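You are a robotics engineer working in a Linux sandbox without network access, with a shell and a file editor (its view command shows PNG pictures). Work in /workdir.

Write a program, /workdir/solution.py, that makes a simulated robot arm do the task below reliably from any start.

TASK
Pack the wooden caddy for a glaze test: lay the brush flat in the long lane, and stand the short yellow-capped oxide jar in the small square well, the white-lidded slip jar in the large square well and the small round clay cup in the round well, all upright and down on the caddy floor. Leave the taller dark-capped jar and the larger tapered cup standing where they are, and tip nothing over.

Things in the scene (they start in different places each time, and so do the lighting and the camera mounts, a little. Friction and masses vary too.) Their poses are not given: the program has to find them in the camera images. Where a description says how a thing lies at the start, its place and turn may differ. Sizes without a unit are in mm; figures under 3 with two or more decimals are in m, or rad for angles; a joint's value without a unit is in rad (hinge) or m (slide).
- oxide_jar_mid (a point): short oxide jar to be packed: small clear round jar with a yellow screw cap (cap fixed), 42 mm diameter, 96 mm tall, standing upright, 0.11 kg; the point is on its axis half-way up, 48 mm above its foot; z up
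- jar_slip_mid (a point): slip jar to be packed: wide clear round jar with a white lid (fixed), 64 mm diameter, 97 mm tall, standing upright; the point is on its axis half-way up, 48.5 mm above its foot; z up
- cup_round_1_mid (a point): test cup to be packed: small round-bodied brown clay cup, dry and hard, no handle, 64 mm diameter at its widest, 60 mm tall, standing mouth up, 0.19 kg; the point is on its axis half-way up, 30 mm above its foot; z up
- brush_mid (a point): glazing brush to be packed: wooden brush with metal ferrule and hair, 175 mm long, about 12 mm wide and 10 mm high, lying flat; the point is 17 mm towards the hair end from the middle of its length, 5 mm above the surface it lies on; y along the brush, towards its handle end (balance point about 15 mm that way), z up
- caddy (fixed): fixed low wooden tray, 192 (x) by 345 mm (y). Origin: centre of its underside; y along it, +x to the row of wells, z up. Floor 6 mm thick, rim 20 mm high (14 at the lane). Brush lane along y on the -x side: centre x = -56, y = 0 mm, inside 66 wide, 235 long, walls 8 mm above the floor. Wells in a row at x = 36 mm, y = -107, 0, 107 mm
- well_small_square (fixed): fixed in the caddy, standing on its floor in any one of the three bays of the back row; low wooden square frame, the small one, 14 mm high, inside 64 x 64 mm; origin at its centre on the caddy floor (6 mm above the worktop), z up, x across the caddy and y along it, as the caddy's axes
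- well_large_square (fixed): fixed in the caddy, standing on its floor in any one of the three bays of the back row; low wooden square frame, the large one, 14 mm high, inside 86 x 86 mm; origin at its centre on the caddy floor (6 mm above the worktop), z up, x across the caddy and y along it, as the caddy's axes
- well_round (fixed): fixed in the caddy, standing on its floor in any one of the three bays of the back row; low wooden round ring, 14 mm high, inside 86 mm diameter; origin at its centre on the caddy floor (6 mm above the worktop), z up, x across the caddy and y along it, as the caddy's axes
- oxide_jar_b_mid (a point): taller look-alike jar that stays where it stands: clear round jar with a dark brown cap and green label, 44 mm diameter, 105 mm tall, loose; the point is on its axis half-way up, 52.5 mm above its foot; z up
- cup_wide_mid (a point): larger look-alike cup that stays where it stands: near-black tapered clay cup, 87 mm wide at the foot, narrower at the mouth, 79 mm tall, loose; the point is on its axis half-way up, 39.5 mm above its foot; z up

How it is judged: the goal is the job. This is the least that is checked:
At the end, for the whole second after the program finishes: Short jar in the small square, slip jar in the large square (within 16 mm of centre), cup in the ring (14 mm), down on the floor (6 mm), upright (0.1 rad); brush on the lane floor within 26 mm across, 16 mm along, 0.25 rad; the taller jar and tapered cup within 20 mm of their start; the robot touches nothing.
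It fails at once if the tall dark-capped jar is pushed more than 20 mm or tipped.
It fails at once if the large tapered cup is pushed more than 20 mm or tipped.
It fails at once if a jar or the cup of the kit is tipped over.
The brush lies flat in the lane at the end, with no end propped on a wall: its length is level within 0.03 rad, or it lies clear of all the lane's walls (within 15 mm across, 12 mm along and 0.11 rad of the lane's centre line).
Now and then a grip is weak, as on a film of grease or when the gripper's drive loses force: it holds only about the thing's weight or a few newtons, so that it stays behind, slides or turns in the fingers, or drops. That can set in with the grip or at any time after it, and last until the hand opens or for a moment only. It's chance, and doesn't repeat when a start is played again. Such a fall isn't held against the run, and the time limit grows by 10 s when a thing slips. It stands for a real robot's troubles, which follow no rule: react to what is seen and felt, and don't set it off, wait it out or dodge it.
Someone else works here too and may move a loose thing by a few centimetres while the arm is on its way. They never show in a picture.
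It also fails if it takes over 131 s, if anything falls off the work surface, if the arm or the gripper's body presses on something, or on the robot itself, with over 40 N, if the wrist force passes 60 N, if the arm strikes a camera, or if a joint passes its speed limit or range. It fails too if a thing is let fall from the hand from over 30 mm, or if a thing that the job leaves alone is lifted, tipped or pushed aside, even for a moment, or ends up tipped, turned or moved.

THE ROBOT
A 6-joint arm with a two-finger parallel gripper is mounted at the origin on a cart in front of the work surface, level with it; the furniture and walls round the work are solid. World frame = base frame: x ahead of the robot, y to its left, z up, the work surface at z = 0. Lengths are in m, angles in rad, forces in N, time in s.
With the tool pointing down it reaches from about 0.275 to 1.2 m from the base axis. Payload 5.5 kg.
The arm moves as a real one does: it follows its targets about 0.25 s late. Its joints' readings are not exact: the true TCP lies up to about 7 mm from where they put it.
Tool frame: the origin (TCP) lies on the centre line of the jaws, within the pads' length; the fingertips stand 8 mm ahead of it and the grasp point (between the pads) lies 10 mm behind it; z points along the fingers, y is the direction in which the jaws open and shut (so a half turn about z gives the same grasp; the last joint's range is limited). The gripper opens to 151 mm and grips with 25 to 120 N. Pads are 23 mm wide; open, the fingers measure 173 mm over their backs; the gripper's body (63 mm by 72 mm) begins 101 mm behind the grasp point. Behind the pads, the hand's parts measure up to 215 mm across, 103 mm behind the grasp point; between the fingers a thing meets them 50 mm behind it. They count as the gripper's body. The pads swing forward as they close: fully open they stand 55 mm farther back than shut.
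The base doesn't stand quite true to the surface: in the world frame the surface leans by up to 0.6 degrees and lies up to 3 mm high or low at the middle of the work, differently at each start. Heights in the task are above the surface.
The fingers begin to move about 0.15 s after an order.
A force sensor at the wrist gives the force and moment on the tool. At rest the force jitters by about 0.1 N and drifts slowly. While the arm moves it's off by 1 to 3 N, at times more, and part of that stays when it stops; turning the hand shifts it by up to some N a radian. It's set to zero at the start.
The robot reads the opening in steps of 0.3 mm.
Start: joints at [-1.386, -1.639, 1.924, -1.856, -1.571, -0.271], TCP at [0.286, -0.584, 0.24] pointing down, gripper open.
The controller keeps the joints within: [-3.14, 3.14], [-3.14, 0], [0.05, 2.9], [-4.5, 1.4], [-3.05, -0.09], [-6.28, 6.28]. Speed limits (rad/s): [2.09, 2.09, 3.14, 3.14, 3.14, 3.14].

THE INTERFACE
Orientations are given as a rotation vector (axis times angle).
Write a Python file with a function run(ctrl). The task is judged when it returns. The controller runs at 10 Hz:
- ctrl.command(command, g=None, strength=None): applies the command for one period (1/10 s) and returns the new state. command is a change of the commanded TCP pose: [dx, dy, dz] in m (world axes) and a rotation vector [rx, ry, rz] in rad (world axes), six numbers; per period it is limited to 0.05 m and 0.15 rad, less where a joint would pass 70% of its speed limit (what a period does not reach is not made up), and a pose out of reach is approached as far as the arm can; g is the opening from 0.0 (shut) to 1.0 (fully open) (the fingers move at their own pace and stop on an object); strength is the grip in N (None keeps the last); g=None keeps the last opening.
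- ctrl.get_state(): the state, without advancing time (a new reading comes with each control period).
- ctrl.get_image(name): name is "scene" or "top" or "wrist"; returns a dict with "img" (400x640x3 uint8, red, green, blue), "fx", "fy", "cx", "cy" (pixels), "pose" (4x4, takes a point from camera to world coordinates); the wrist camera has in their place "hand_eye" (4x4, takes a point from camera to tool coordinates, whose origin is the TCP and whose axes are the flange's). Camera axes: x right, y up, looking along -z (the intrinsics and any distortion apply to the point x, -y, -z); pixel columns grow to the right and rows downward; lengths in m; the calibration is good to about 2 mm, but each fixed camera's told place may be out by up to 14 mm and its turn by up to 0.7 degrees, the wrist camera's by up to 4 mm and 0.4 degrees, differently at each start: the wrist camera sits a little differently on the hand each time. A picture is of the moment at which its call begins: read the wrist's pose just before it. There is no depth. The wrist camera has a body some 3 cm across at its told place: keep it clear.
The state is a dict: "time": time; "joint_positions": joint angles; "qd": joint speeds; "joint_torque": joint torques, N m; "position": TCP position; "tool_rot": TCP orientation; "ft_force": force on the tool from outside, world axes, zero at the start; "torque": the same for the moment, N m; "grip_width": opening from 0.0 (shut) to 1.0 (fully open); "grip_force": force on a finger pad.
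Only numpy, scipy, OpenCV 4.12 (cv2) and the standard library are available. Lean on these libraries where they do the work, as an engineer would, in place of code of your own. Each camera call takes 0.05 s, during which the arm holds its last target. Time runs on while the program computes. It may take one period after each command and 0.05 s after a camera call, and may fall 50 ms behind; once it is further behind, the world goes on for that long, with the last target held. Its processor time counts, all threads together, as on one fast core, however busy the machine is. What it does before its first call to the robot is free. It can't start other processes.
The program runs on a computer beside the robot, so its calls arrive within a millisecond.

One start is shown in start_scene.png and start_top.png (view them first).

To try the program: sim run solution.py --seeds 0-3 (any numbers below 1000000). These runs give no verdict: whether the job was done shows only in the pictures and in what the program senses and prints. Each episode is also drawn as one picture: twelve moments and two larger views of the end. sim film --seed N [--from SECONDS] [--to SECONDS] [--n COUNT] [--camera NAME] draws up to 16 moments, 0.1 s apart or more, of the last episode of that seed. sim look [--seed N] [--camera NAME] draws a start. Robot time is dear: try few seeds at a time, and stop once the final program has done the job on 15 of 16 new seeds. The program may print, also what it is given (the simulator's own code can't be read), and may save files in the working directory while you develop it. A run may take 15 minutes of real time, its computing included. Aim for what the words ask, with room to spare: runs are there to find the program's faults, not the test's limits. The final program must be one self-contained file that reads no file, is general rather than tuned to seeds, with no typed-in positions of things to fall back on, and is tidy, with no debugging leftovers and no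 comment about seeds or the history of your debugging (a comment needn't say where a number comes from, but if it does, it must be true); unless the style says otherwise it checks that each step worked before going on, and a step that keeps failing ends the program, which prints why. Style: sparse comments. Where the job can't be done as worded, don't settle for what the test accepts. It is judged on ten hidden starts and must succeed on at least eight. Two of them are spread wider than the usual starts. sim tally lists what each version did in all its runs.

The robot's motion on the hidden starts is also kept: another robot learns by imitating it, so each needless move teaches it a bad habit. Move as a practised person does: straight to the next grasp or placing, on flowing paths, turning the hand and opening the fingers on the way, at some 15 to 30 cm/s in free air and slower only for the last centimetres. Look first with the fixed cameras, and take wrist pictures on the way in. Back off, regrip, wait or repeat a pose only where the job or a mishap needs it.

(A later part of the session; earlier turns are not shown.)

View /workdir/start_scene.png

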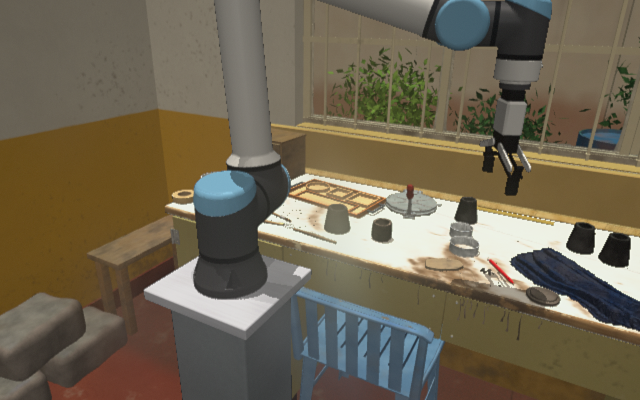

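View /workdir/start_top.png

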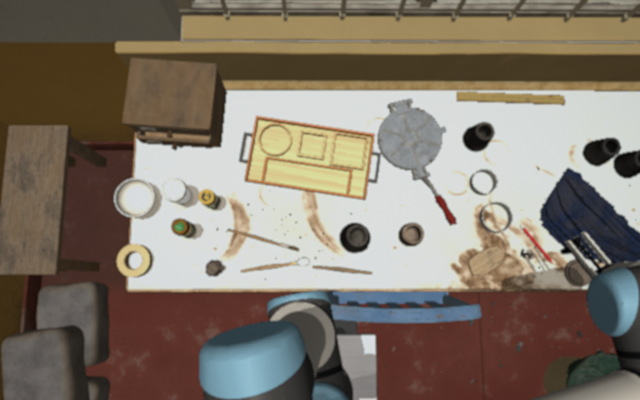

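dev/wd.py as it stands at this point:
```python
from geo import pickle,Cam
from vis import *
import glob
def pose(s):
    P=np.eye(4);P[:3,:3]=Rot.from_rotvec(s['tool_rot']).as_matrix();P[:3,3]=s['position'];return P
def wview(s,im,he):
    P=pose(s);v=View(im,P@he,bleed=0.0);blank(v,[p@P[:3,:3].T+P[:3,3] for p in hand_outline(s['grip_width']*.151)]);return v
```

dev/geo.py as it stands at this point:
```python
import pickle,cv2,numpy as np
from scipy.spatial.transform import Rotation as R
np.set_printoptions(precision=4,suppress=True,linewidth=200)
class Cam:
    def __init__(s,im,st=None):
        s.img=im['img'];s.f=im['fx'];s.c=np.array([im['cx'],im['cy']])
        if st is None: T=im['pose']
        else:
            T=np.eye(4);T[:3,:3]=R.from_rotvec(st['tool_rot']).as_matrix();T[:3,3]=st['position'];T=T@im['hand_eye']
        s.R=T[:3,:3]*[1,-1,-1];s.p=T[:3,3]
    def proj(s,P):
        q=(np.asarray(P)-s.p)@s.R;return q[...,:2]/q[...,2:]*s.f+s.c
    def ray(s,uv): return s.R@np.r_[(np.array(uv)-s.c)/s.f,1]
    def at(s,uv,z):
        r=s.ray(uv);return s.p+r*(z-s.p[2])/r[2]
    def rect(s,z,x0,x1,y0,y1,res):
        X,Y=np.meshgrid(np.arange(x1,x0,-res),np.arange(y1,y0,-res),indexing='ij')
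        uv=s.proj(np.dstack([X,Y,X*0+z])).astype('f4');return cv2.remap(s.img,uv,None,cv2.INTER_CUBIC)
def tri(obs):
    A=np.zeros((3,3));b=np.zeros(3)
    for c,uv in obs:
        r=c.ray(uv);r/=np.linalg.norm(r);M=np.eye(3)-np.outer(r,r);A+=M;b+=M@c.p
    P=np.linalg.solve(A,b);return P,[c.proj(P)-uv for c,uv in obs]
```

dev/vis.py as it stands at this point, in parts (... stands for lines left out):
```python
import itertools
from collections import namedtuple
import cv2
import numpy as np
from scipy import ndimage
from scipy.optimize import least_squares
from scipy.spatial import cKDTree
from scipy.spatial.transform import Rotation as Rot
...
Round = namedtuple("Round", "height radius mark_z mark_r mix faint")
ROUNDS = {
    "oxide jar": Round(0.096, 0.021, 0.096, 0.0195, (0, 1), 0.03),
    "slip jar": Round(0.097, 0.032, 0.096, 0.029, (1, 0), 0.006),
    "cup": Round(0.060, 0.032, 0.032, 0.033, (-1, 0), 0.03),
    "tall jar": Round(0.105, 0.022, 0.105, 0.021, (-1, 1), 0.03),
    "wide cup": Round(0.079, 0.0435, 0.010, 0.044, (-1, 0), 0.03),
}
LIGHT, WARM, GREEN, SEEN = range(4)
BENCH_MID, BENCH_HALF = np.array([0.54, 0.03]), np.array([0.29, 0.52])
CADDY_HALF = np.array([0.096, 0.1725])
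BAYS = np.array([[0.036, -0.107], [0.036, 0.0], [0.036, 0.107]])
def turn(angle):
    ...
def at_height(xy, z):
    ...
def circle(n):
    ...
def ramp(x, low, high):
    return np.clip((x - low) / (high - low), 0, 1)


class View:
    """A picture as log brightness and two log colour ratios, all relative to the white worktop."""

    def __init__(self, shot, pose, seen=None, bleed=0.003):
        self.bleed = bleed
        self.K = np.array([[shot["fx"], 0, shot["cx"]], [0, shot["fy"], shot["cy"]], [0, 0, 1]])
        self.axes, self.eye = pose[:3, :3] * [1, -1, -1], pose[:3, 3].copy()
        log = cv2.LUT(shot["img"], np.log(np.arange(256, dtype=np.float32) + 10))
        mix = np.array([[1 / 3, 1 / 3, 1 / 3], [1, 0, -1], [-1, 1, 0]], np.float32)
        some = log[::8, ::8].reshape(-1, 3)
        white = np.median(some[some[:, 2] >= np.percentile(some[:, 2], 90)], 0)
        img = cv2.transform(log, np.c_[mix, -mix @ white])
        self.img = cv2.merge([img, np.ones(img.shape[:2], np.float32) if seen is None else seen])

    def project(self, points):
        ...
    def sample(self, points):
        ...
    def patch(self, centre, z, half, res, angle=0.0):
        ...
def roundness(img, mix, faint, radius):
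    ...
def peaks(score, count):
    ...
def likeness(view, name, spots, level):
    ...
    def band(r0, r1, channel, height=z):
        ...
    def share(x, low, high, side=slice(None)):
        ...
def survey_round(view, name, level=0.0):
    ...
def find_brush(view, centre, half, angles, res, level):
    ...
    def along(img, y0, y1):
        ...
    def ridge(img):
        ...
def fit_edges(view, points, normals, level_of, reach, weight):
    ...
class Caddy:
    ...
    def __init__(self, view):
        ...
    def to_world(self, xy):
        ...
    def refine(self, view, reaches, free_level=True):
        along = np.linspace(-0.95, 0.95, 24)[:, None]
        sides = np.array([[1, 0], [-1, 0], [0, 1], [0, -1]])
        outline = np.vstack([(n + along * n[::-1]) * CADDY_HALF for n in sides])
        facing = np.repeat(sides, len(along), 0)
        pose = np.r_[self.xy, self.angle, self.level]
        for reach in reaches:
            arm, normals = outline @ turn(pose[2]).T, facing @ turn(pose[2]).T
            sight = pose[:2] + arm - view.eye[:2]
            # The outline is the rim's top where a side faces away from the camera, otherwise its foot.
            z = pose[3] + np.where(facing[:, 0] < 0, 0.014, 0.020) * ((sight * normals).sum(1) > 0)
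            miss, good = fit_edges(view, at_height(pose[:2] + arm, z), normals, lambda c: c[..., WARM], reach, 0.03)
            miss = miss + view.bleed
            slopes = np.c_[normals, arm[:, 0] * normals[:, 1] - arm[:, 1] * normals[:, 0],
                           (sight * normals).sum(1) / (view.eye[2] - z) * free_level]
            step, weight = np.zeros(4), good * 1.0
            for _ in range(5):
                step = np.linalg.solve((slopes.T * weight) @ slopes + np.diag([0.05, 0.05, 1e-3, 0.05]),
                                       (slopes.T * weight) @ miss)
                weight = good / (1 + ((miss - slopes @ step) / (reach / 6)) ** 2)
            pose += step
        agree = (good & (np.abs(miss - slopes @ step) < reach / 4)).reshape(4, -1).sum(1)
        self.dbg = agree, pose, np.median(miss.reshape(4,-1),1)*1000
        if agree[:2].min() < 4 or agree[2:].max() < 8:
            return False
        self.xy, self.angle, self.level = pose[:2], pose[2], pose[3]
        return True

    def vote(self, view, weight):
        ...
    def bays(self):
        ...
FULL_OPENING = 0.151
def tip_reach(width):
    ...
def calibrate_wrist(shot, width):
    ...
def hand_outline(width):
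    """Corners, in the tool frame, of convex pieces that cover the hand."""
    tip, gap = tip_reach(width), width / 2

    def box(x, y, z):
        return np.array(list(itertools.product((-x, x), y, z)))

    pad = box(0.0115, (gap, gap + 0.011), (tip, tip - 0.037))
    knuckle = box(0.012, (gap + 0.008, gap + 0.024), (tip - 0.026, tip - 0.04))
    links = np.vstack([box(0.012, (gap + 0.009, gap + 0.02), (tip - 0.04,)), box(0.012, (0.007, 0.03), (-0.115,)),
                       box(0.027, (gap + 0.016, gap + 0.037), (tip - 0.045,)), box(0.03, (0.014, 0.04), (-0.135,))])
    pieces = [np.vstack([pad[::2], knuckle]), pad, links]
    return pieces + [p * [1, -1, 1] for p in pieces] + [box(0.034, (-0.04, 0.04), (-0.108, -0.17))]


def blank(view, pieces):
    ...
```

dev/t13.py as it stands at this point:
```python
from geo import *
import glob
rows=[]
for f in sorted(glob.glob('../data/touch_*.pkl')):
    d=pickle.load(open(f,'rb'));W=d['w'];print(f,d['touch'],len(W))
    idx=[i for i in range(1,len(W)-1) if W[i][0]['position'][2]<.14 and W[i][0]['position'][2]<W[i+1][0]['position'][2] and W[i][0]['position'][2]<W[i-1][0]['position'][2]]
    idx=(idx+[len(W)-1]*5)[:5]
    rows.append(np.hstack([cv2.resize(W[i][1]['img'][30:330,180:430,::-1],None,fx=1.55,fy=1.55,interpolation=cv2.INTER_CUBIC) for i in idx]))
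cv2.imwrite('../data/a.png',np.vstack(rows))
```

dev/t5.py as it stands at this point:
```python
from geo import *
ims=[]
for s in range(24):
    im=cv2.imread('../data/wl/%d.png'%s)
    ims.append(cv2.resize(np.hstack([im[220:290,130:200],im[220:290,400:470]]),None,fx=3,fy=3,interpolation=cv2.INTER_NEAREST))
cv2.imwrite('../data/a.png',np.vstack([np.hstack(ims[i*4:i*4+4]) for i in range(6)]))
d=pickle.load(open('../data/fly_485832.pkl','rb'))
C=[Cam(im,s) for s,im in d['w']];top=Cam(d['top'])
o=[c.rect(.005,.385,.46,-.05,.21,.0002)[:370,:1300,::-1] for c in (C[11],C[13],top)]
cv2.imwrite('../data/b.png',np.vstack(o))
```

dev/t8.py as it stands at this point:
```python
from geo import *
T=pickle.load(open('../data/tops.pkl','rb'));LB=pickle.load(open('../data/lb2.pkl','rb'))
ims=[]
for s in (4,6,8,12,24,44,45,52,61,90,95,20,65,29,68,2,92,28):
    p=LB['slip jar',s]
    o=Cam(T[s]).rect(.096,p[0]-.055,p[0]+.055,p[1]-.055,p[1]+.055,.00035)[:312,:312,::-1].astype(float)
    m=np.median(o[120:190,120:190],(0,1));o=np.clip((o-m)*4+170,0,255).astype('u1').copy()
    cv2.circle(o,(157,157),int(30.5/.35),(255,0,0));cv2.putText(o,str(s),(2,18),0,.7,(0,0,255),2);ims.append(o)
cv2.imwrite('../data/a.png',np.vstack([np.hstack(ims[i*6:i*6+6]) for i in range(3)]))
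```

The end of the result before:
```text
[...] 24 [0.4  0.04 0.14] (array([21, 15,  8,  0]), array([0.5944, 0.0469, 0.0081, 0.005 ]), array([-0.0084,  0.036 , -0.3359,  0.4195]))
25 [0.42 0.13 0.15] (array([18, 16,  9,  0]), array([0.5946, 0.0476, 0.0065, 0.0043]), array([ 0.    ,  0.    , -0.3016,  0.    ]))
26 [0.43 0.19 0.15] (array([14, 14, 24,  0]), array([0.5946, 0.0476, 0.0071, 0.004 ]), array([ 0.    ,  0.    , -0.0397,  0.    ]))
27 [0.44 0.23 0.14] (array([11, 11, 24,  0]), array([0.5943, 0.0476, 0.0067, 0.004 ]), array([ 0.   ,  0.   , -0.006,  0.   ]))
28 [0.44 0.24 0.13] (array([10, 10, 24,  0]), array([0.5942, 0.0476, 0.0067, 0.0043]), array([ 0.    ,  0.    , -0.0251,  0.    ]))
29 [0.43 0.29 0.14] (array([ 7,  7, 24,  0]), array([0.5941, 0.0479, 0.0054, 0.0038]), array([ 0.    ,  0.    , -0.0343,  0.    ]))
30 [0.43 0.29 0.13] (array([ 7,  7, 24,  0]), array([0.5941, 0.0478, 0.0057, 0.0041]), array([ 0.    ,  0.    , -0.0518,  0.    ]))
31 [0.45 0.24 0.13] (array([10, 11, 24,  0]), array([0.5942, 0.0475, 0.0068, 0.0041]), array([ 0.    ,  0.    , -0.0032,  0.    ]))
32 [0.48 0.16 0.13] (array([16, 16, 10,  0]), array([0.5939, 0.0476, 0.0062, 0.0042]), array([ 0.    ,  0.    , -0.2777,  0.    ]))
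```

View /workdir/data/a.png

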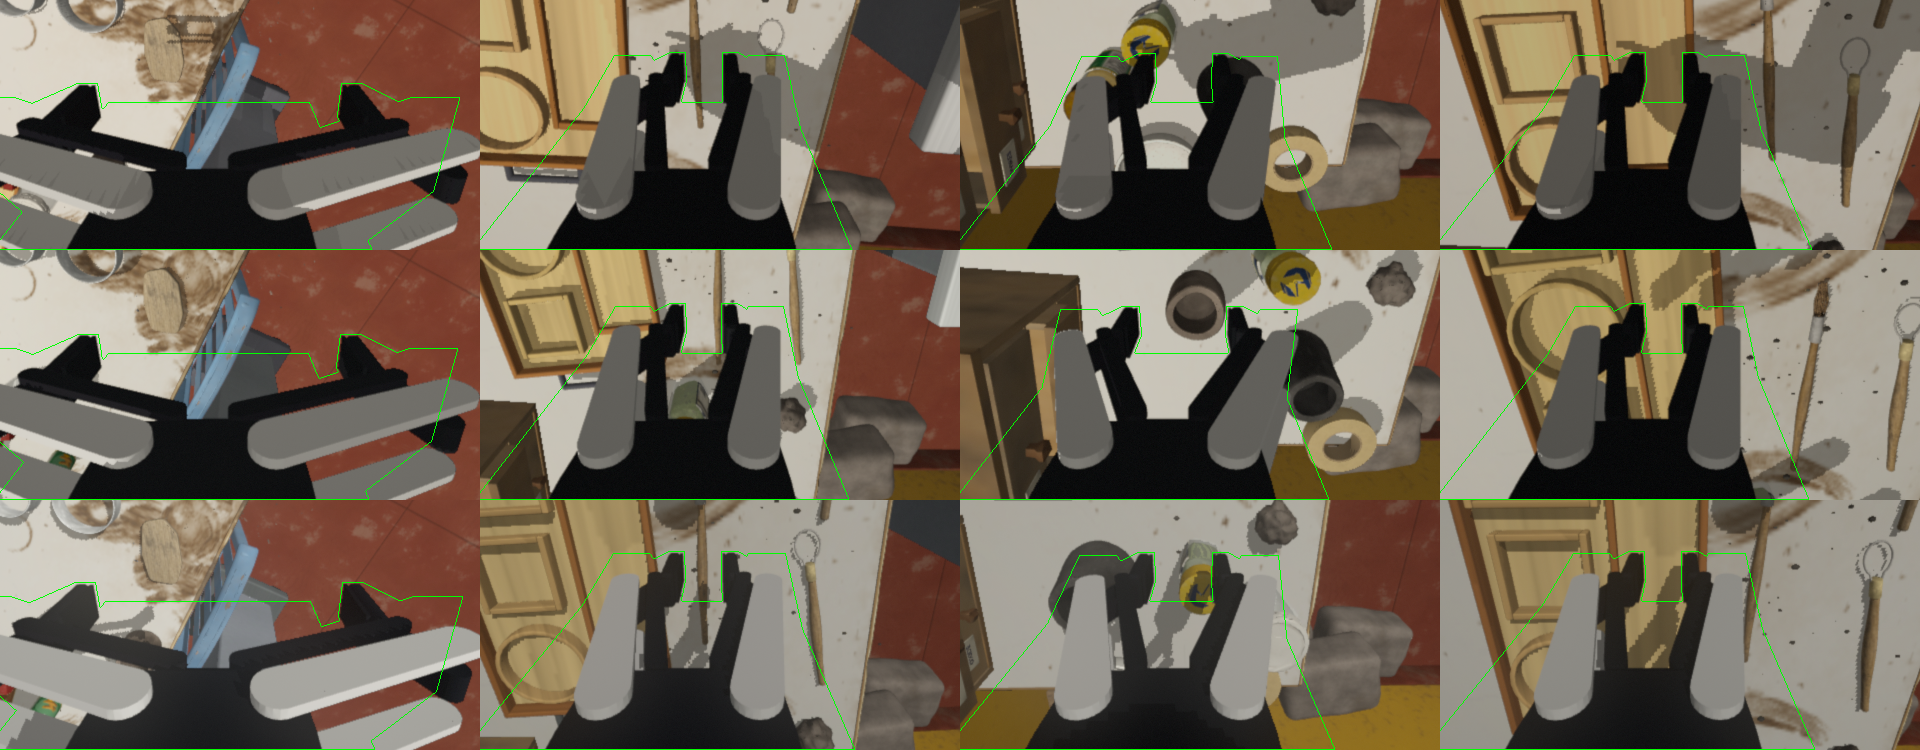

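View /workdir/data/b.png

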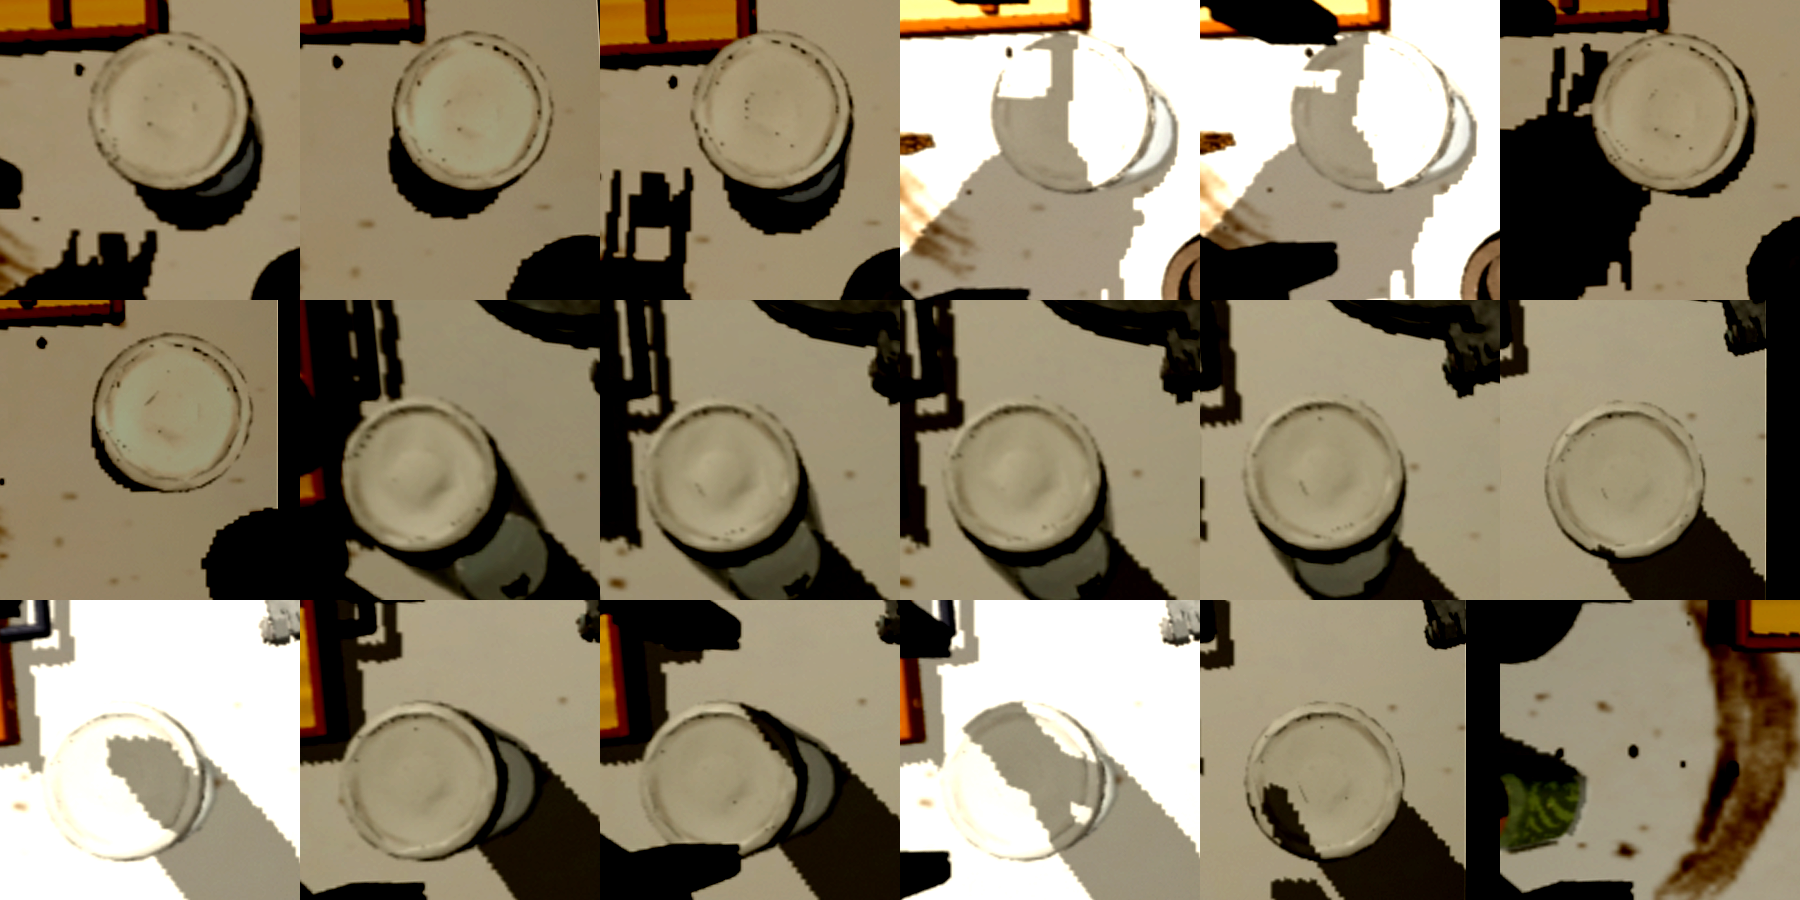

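```bash
cd /workdir/dev; python3 - <<'E'
s=open('vis.py').read()
a=s.index('    links = np.vstack');b=s.index('def blank')
s=s[:a]+'''    links = np.vstack([box(0.011, (gap + 0.009,), (tip - 0.04,)), box(0.011, (0.007,), (-0.125,)),
                       box(0.021, (gap + 0.014, gap + 0.033), (tip - 0.047, tip - 0.06)),
                       box(0.021, (0.012, 0.036), (-0.135,))])
    pieces = [np.vstack([pad[::2], knuckle]), pad, links]
    return pieces + [p * [1, -1, 1] for p in pieces] + [box(0.013, (-0.034, 0.034), (-0.122, -0.17))]


'''+s[b:]
s=s.replace("miss = miss + view.bleed\n","miss = miss + view.bleed * (view.eye[2] - z)\n").replace("bleed=0.003","bleed=0.0022")
s+='''

RIMS = {"oxide jar": (0.0197,), "slip jar": (0.0272, 0.031), "cup": (0.0205, 0.0275), "tall jar": (0.0212,)}


def rim_match(view, name, centre, top, reach, res=0.001):
    """How well the thing's top rim fits at each place within reach of the centre, judged on the visible part."""
    n = int(max(RIMS[name]) / res) + 3
    img, to_xy = view.patch(centre, top, np.full(2, reach + n * res), res)
    img = cv2.GaussianBlur(img, (0, 0), 0.7)
    slope = (cv2.Sobel(img, -1, 0, 1) + 1j * cv2.Sobel(img, -1, 1, 0)) / 8
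    twice = slope[..., LIGHT] ** 2 + (0.1 if name == "slip jar" else 0.5) * slope[..., WARM] ** 2
    size = np.sqrt(np.abs(twice)) + 1e-9
    seen = (cv2.erode(img[..., SEEN], np.ones((3, 3))) > 0.98).astype(np.float32)
    weight = seen * size / (0.5 * (size + cv2.dilate(size, np.ones((3, 3)))) + ROUNDS[name].faint / 2)
    i, j = np.mgrid[-n:n + 1, -n:n + 1]
    ring = sum(np.exp(-(np.hypot(i, j) - r / res) ** 2) for r in RIMS[name])
    ring = (ring / ring.sum()).astype(np.float32)

    def harmonics(way, scale):
        return (np.dstack([way.real, way.imag, (way * way).real, (way * way).imag]) * scale[..., None]).astype(np.float32)

    fit = cv2.matchTemplate(harmonics(twice / size ** 2, weight), harmonics(np.exp(2j * np.arctan2(j, i)), ring / 2), cv2.TM_CCORR)
    visible = cv2.matchTemplate(seen, ring, cv2.TM_CCORR)
    return fit / np.maximum(visible, 0.75), visible, lambda cells: to_xy(np.asarray(cells) + n)
'''
open('vis.py','w').write(s)
E
sed -i 's/bleed=0.0)/bleed=0.0012)/' wd.py
cat > t15.py <<'E'
from wd import *
import time
ims=[];L={n:[] for n in RIMS};tt=[]
for f in sorted(glob.glob('../data/touch_*.pkl'))+['../data/fly_485832.pkl']:
    d=pickle.load(open(f,'rb'));W=d['w'];he=calibrate_wrist(W[0][1],W[0][0]['grip_width']*.151) if 'touch' in f else W[0][1]['hand_eye']
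    tv=View(d['top'],d['top']['pose']);c=Caddy(tv);P={n:survey_round(tv,n)[0][0] for n in ROUNDS}
    for i,(s,im) in enumerate(W):
        v=wview(s,im,he);ok=c.refine(v,(.03,.014,.008,.006))
        if i in (0,12,len(W)-8,len(W)-1):
            o=im['img'][...,::-1].copy();cs,_=cv2.findContours((v.img[...,3]<.5).astype('u1'),cv2.RETR_LIST,1);cv2.drawContours(o,cs,-1,(0,255,0));ims.append(o[150:,80:560])
        for n in RIMS:
            p=P[n];z=ROUNDS[n].height+c.level
            if v.sample(at_height(p+circle(12)*.03,z))[:,3].mean()<.6 or np.linalg.norm(v.eye[:2]-p)>.2: continue
            t=time.process_time();S,vis,xy=rim_match(v,n,p,z,.055);cl=peaks(S,20);Q=xy(cl);sc=S[tuple(cl.T)];lk=likeness(v,n,Q[:1],c.level);tt.append(time.process_time()-t)
            q=Q[0];far=np.linalg.norm(Q-q,axis=1)>.008
            cc=Cam({**im,'pose':pose(s)@he});o=cc.rect(z,q[0]-.045,q[0]+.045,q[1]-.045,q[1]+.045,.0006)[:150,:150,::-1].copy()
            for r in RIMS[n]:
                for e in circle(16): cv2.circle(o,tuple((75+e*r/.0006).round().astype(int)),0,(255,0,0))
            cv2.putText(o,'%.2f %.2f %.1f'%(sc[0],sc[far].max(),lk[0]),(2,12),0,.45,(0,0,255));cv2.putText(o,'%.1f %.1f'%tuple(q*1000),(2,146),0,.45,(0,0,255));L[n].append(o)
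print(np.mean(tt))
cv2.imwrite('../data/a.png',np.vstack([np.hstack(ims[i*4:i*4+4]) for i in range(4)]))
A=sum(L.values(),[]);A+=[A[0]*0]*(-len(A)%13);cv2.imwrite('../data/b.png',np.vstack([np.hstack(A[i:i+13]) for i in range(0,len(A),13)]))
E
python3 t15.py
```

View /workdir/data/a.png

View /workdir/data/b.png

```text
0.007222077379999974
```

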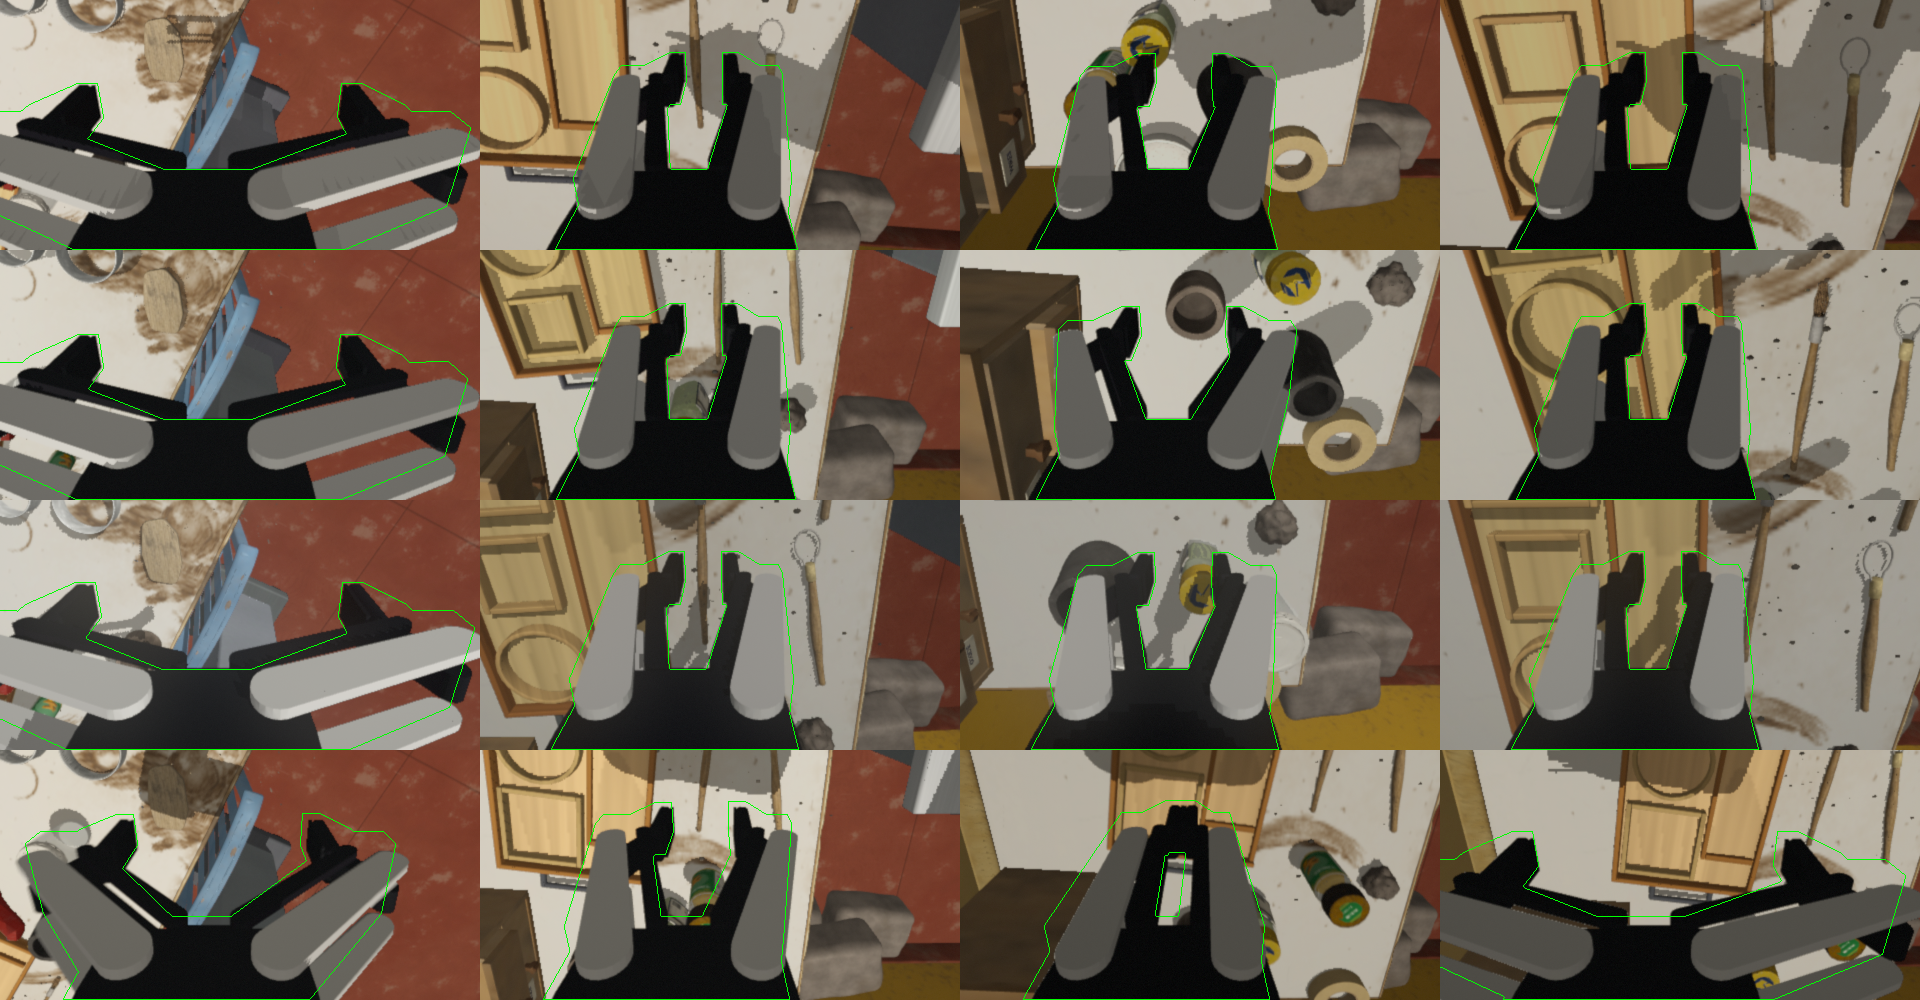

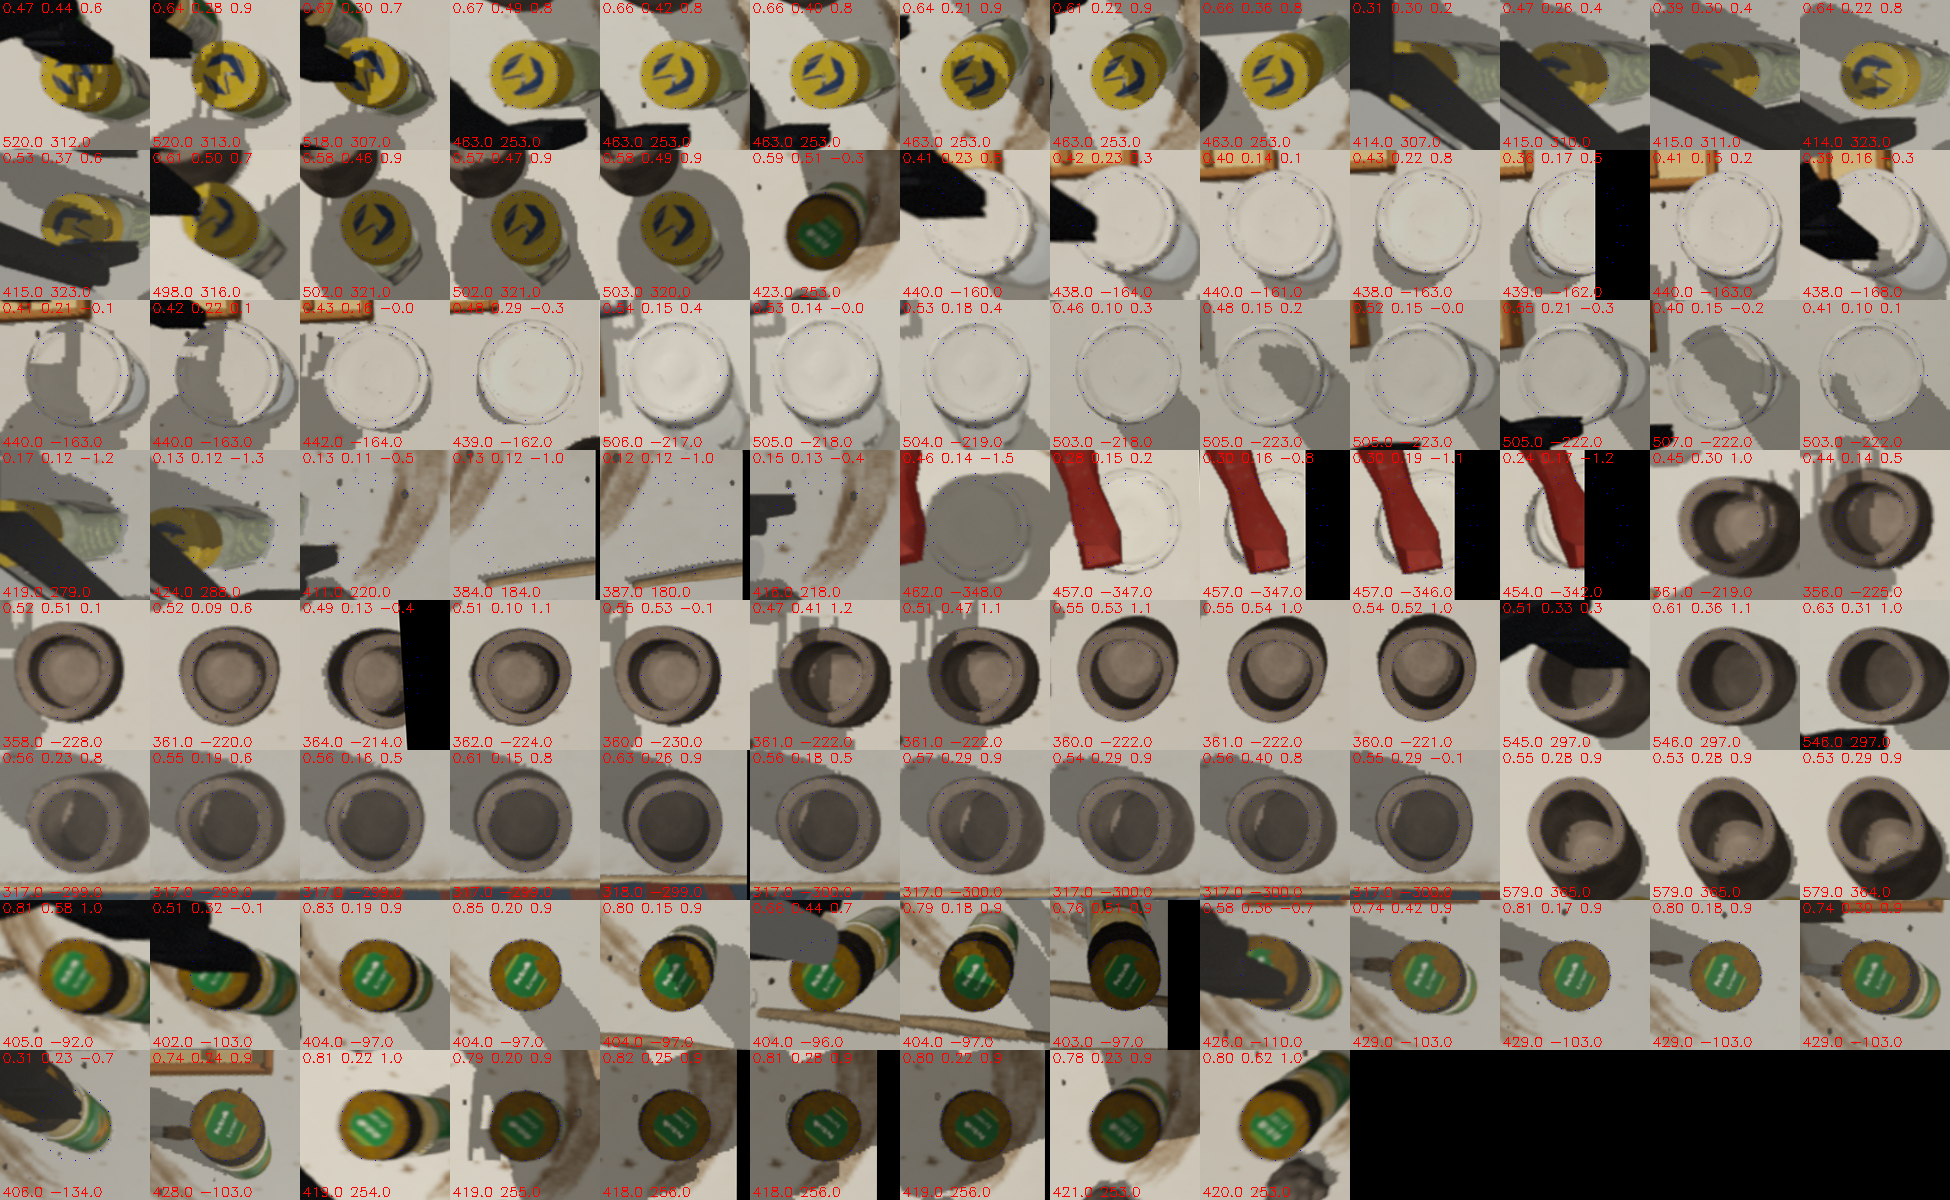

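```bash
cd /workdir/dev; cat > t16.py <<'E'
from wd import *
import vis
F={n:[] for n in RIMS}
for k,f in enumerate(sorted(glob.glob('../data/touch_*.pkl'))):
    d=pickle.load(open(f,'rb'));W=d['w'];he=calibrate_wrist(W[0][1],W[0][0]['grip_width']*.151)
    tv=View(d['top'],d['top']['pose']);c=Caddy(tv)
    P=[{'slip jar':(.44,-.163),'cup':(.361,-.222)},{'slip jar':(.505,-.22),'cup':(.546,.297),'oxide jar':(.463,.253)},{'cup':(.317,-.299)}][k]
    for i,(s,im) in enumerate(W):
        v=wview(s,im,he);ok=c.refine(v,(.03,.014,.008,.006))
        for n,p in P.items():
            p=np.array(p)
            if v.sample(at_height(p+circle(12)*.035,.09))[:,3].mean()>.8 and np.linalg.norm(v.eye[:2]-p)<.16: F[n].append((k,v,p,c.level))
def ev(n,rr,z):
    RIMS[n]=rr;o=[]
    for k,v,p,l in F[n]:
        S,_,xy=rim_match(v,n,p,z+l,.012);cl=peaks(S,1)[0];o.append([k,S[tuple(cl)],*xy(cl)*1000])
    o=np.array(o);print(n,rr,z,o[:,1].mean().round(2),o[:,1].min().round(2),[(o[o[:,0]==k,2:].mean(0).round(1),o[o[:,0]==k,2:].std(0).round(1)) for k in set(o[:,0])])
for r in np.arange(24,35): ev('slip jar',(r/1000,),.096)
for z in (.088,.092,.1): ev('slip jar',(.032,),z)
for rr in ((.026,.032),(.028,.032),(.026,.029,.032),(.025,.027,.029,.031),(.027,.03,.032)): ev('slip jar',rr,.095)
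for r in np.arange(18,31): ev('cup',(r/1000,),.06)
for r in np.arange(18,22,.5): ev('oxide jar',(r/1000,),.096)
E
python3 t16.py
```

```text
slip jar (np.float64(0.024),) 0.096 0.46 0.33 [(array([ 441.2, -163.9]), array([0.8, 1.3])), (array([ 506.3, -219. ]), array([0.7, 0.8]))]
slip jar (np.float64(0.025),) 0.096 0.41 0.33 [(array([ 441.1, -165.5]), array([0.6, 1.3])), (array([ 505.7, -221. ]), array([1. , 1.6]))]
slip jar (np.float64(0.026),) 0.096 0.44 0.36 [(array([ 439. , -163.6]), array([2.4, 2.1])), (array([ 504.4, -222.1]), array([1.2, 1. ]))]
slip jar (np.float64(0.027),) 0.096 0.5 0.4 [(array([ 438.8, -164.1]), array([1.9, 2.3])), (array([ 504.4, -222.1]), array([0.7, 1. ]))]
slip jar (np.float64(0.028),) 0.096 0.49 0.4 [(array([ 439.9, -163.1]), array([2.4, 2.2])), (array([ 504. , -220.1]), array([1.3, 2.6]))]
slip jar (np.float64(0.029),) 0.096 0.5 0.4 [(array([ 440.9, -162.1]), array([1.5, 2.1])), (array([ 505. , -219.9]), array([0.5, 0.3]))]
slip jar (np.float64(0.03),) 0.096 0.51 0.42 [(array([ 441.2, -163.2]), array([0.8, 1.6])), (array([ 504.7, -218.9]), array([1.2, 0.8]))]
slip jar (np.float64(0.031),) 0.096 0.52 0.47 [(array([ 441.5, -163.4]), array([0.5, 1.4])), (array([ 505., -219.]), array([1.2, 1.9]))]
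slip jar (np.float64(0.032),) 0.096 0.51 0.43 [(array([ 441.6, -163.6]), array([0.5, 1.9])), (array([ 505.4, -218.4]), array([1. , 1.3]))]
slip jar (np.float64(0.033),) 0.096 0.47 0.41 [(array([ 441.1, -164.9]), array([0.9, 0.9])), (array([ 505.4, -219.9]), array([0.9, 0.3]))]
slip jar (np.float64(0.034),) 0.096 0.38 0.29 [(array([ 440.6, -164.4]), array([1.3, 1.7])), (array([ 505.4, -220.1]), array([1.7, 1. ]))]
slip jar (0.032,) 0.088 0.52 0.47 [(array([ 442.4, -161.8]), array([1. , 2.6])), (array([ 505.7, -216.7]), array([0.9, 1.9]))]
slip jar (0.032,) 0.092 0.53 0.44 [(array([ 441.9, -162.8]), array([1.4, 2.1])), (array([ 505.6, -217.7]), array([1. , 1.6]))]
slip jar (0.032,) 0.1 0.48 0.42 [(array([ 440.8, -164.5]), array([0.7, 1.5])), (array([ 504.9, -220.3]), array([1.4, 1.2]))]
slip jar (0.026, 0.032) 0.095 0.43 0.38 [(array([ 441.4, -163.8]), array([1.2, 2.2])), (array([ 505.6, -220.1]), array([1.4, 2. ]))]
slip jar (0.028, 0.032) 0.095 0.46 0.39 [(array([ 440.8, -163.5]), array([1.5, 1.7])), (array([ 505.1, -218.9]), array([0.6, 1.2]))]
slip jar (0.026, 0.029, 0.032) 0.095 0.42 0.38 [(array([ 441.4, -162.9]), array([1.1, 1.6])), (array([ 504.6, -219.6]), array([0.5, 1.2]))]
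slip jar (0.025, 0.027, 0.029, 0.031) 0.095 0.41 0.35 [(array([ 440.4, -162.6]), array([1.1, 0.5])), (array([ 505. , -220.4]), array([1.2, 1.3]))]
slip jar (0.027, 0.03, 0.032) 0.095 0.43 0.37 [(array([ 441.4, -162.5]), array([0.5, 1.5])), (array([ 504.4, -219.4]), array([1.4, 1.8]))]
cup (np.float64(0.018),) 0.06 0.47 0.36 [(array([ 360.6, -225. ]), array([2.9, 3.6])), (array([546., 287.]), array([0., 0.])), (array([ 317.4, -299.9]), array([3.2, 2.4]))]
cup (np.float64(0.019),) 0.06 0.49 0.37 [(array([ 360.4, -225.6]), array([3.5, 3.7])), (array([545., 287.]), array([0., 0.])), (array([ 318.2, -300. ]), array([2.3, 1.6]))]
cup (np.float64(0.02),) 0.06 0.53 0.42 [(array([ 360.1, -224. ]), array([1.4, 4.3])), (array([546., 297.]), array([0., 0.])), (array([ 318.2, -299. ]), array([0.8, 0.5]))]
cup (np.float64(0.021),) 0.06 0.62 0.51 [(array([ 361. , -222.6]), array([0.4, 2.3])), (array([546., 297.]), array([0., 0.])), (array([ 317.1, -299.1]), array([0.3, 0.6]))]
cup (np.float64(0.022),) 0.06 0.63 0.49 [(array([ 361.1, -222.3]), array([0.7, 1.1])), (array([546., 297.]), array([0., 0.])), (array([ 317.3, -298.9]), array([0.5, 0.7]))]
cup (np.float64(0.023),) 0.06 0.49 0.45 [(array([ 361. , -223.5]), array([1.3, 1.9])), (array([547., 296.]), array([0., 0.])), (array([ 317.4, -296.3]), array([2.5, 1.1]))]
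cup (np.float64(0.024),) 0.06 0.51 0.46 [(array([ 361.9, -223.5]), array([4. , 3.8])), (array([544., 293.]), array([0., 0.])), (array([ 317.8, -296.9]), array([2. , 2.3]))]
cup (np.float64(0.025),) 0.06 0.58 0.52 [(array([ 362.5, -225.4]), array([2.1, 2.3])), (array([544., 293.]), array([0., 0.])), (array([ 316.8, -300.8]), array([3.5, 2.6]))]
cup (np.float64(0.026),) 0.06 0.56 0.5 [(array([ 362.3, -223.8]), array([2.8, 3. ])), (array([544., 293.]), array([0., 0.])), (array([ 316.6, -300.8]), array([3.8, 2.9]))]
cup (np.float64(0.027),) 0.06 0.52 0.44 [(array([ 363.6, -223.6]), array([3.2, 3.8])), (array([542., 297.]), array([0., 0.])), (array([ 319.8, -302.1]), array([3.6, 3.5]))]
cup (np.float64(0.028),) 0.06 0.6 0.5 [(array([ 361.3, -222.3]), array([0.6, 2.4])), (array([545., 298.]), array([0., 0.])), (array([ 317.3, -299.6]), array([0.5, 0.5]))]
cup (np.float64(0.029),) 0.06 0.64 0.58 [(array([ 361.2, -222.4]), array([0.6, 2.3])), (array([545., 297.]), array([0., 0.])), (array([ 318.1, -301.1]), array([1.1, 3.2]))]
cup (np.float64(0.03),) 0.06 0.63 0.54 [(array([ 361.5, -223.5]), array([2. , 3.7])), (array([545., 297.]), array([0., 0.])), (array([ 318.4, -303.3]), array([1.8, 4.6]))]
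oxide jar (np.float64(0.018),) 0.096 0.42 0.4 [(array([460.5, 252.8]), array([0.5, 2.3]))]
oxide jar (np.float64(0.0185),) 0.096 0.44 0.43 [(array([466.2, 246.5]), array([2.8, 1.7]))]
oxide jar (np.float64(0.019),) 0.096 0.5 0.48 [(array([466.2, 249. ]), array([2.3, 2.5]))]
oxide jar (np.float64(0.0195),) 0.096 0.6 0.56 [(array([463., 253.]), array([0., 0.]))]
oxide jar (np.float64(0.02),) 0.096 0.69 0.65 [(array([463., 253.]), array([0., 0.]))]
oxide jar (np.float64(0.0205),) 0.096 0.71 0.67 [(array([463., 253.]), array([0., 0.]))]
oxide jar (np.float64(0.021),) 0.096 0.66 0.62 [(array([463., 253.]), array([0., 0.]))]
oxide jar (np.float64(0.0215),) 0.096 0.56 0.52 [(array([463.5, 252.5]), array([0.9, 0.9]))]
```

```bash
cd /workdir/dev; cat > t17.py <<'E'
from wd import *
from geo import tri
C={}
for k,f in enumerate(sorted(glob.glob('../data/touch_*.pkl'))):
    d=pickle.load(open(f,'rb'));W=d['w'];he=calibrate_wrist(W[0][1],W[0][0]['grip_width']*.151)
    C[k]=[Cam({**im,'pose':pose(s)@he}) for s,im in W]
    tv=View(d['top'],d['top']['pose']);c=Caddy(tv);x0=c.xy.copy()
    for s,im in W[8:13]: c.refine(wview(s,im,he),(.03,.014,.008,.006))
    t=Cam(d['top']);t.p=t.p+np.r_[c.xy-x0,0];C[k].append(t)
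rows=[]
for z in (.1,.12,.14,.16,.18):
    rows.append(np.hstack([cv2.putText(C[1][i].rect(z,.38,.62,-.38,-.26,.0008)[:300,:150,::-1].copy(),str(z),(2,14),0,.5,(0,255,0)) for i in (7,17,18,19,20,-1)]))
a=np.vstack(rows)
rows=[]
for z in (.02,.035,.05,.065,.08):
    rows.append(np.hstack([cv2.putText(C[k][i].rect(z,.28,.6,.24,.58,.00107)[:299,:317,::-1].copy(),str(z),(2,14),0,.5,(0,255,0)) for k,i in ((0,27),(2,29),(0,-1))]))
cv2.imwrite('../data/a.png',np.hstack([a[:1495],np.vstack(rows)]))
E
python3 t17.py
```

View /workdir/data/a.png

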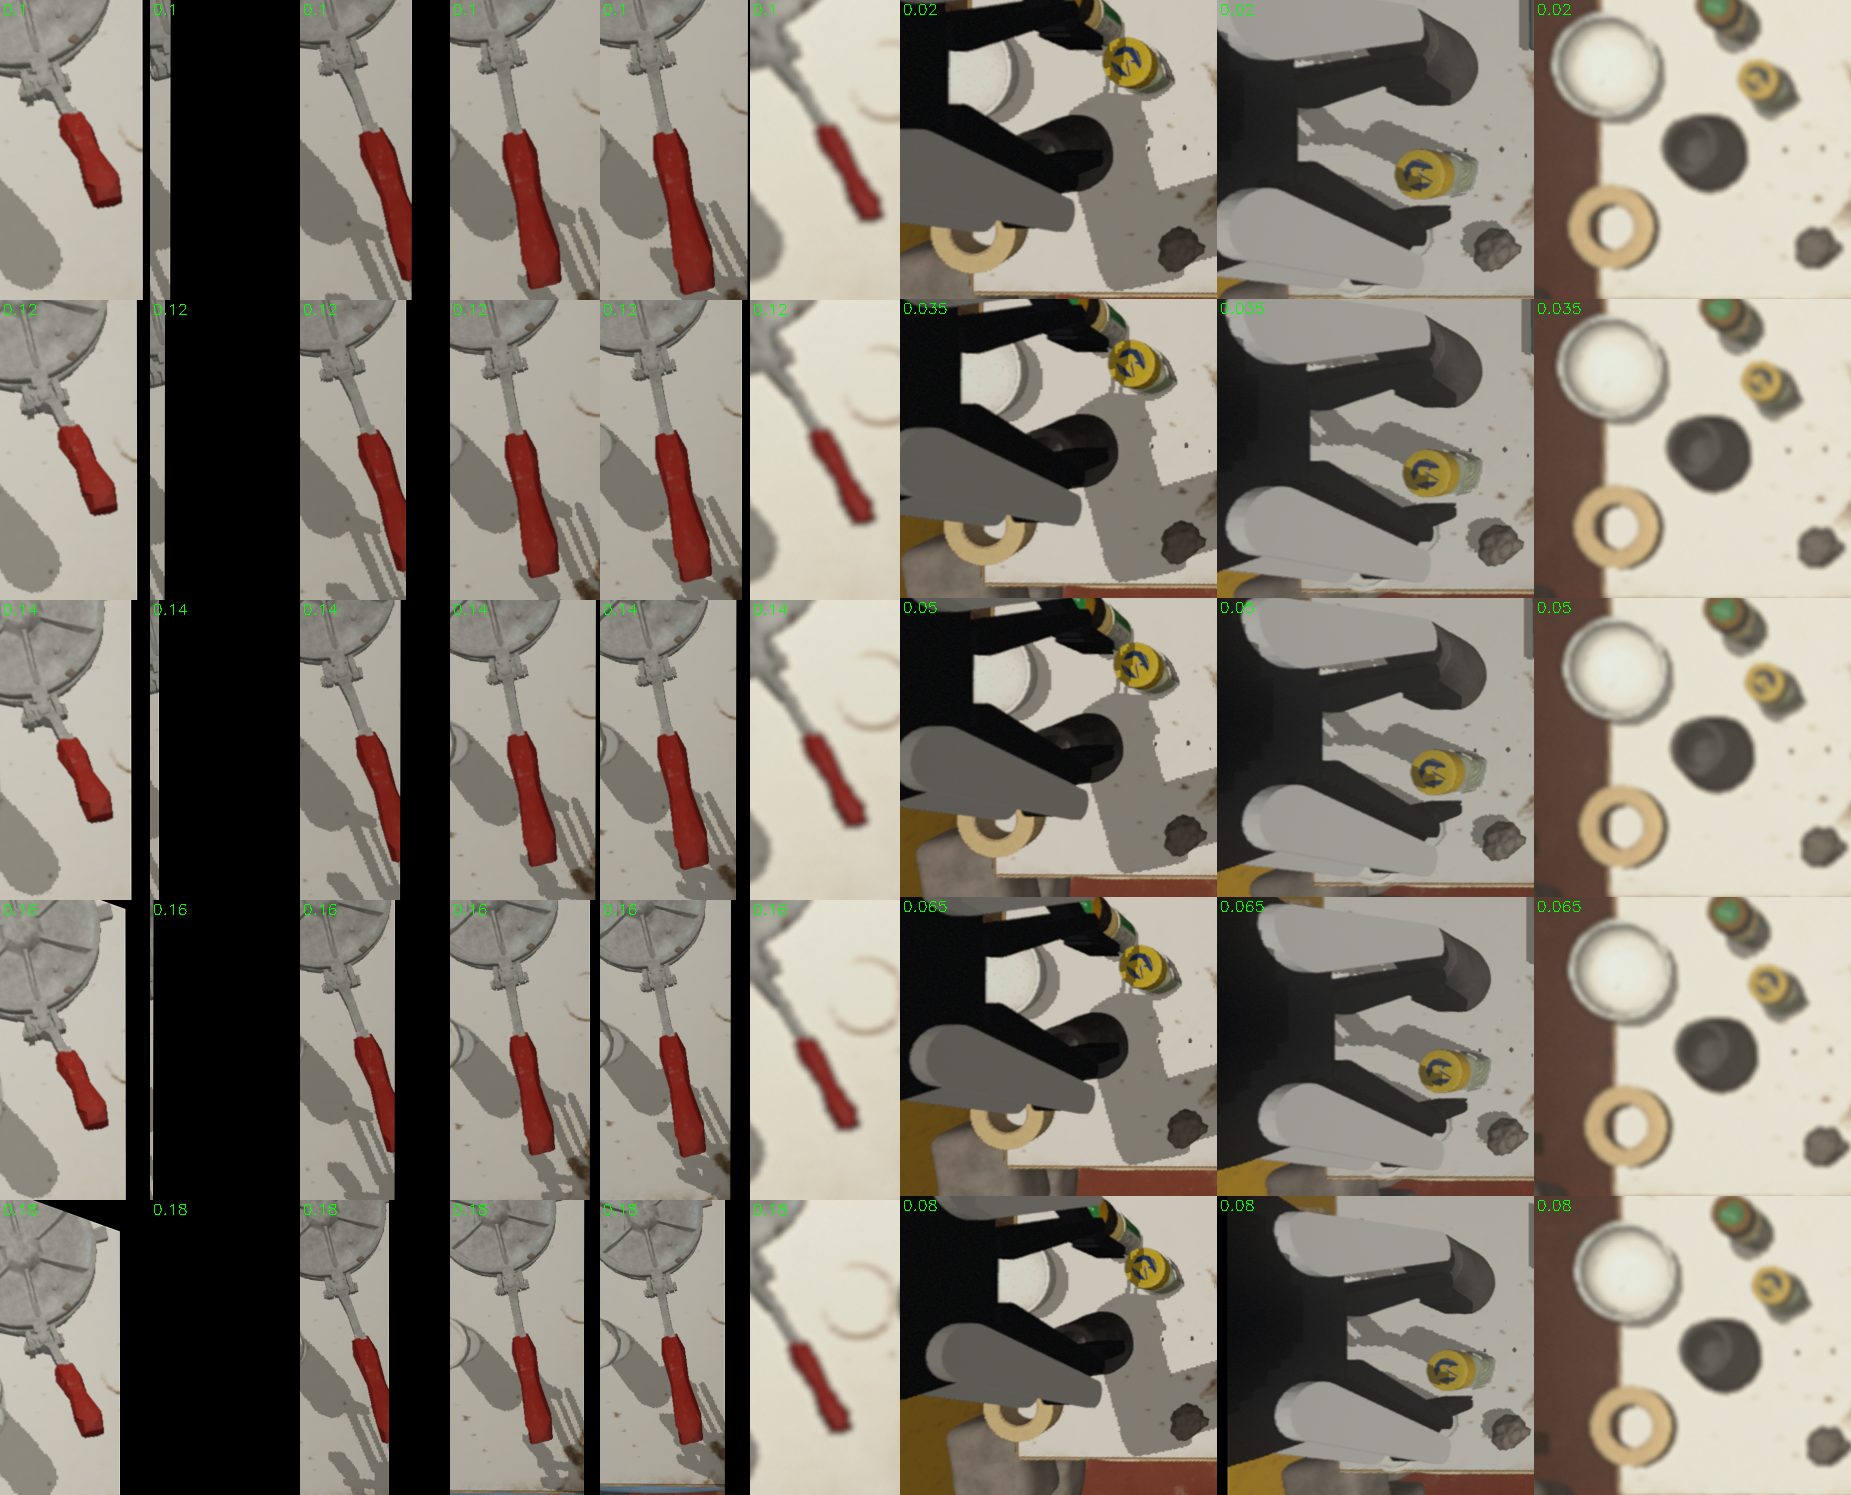

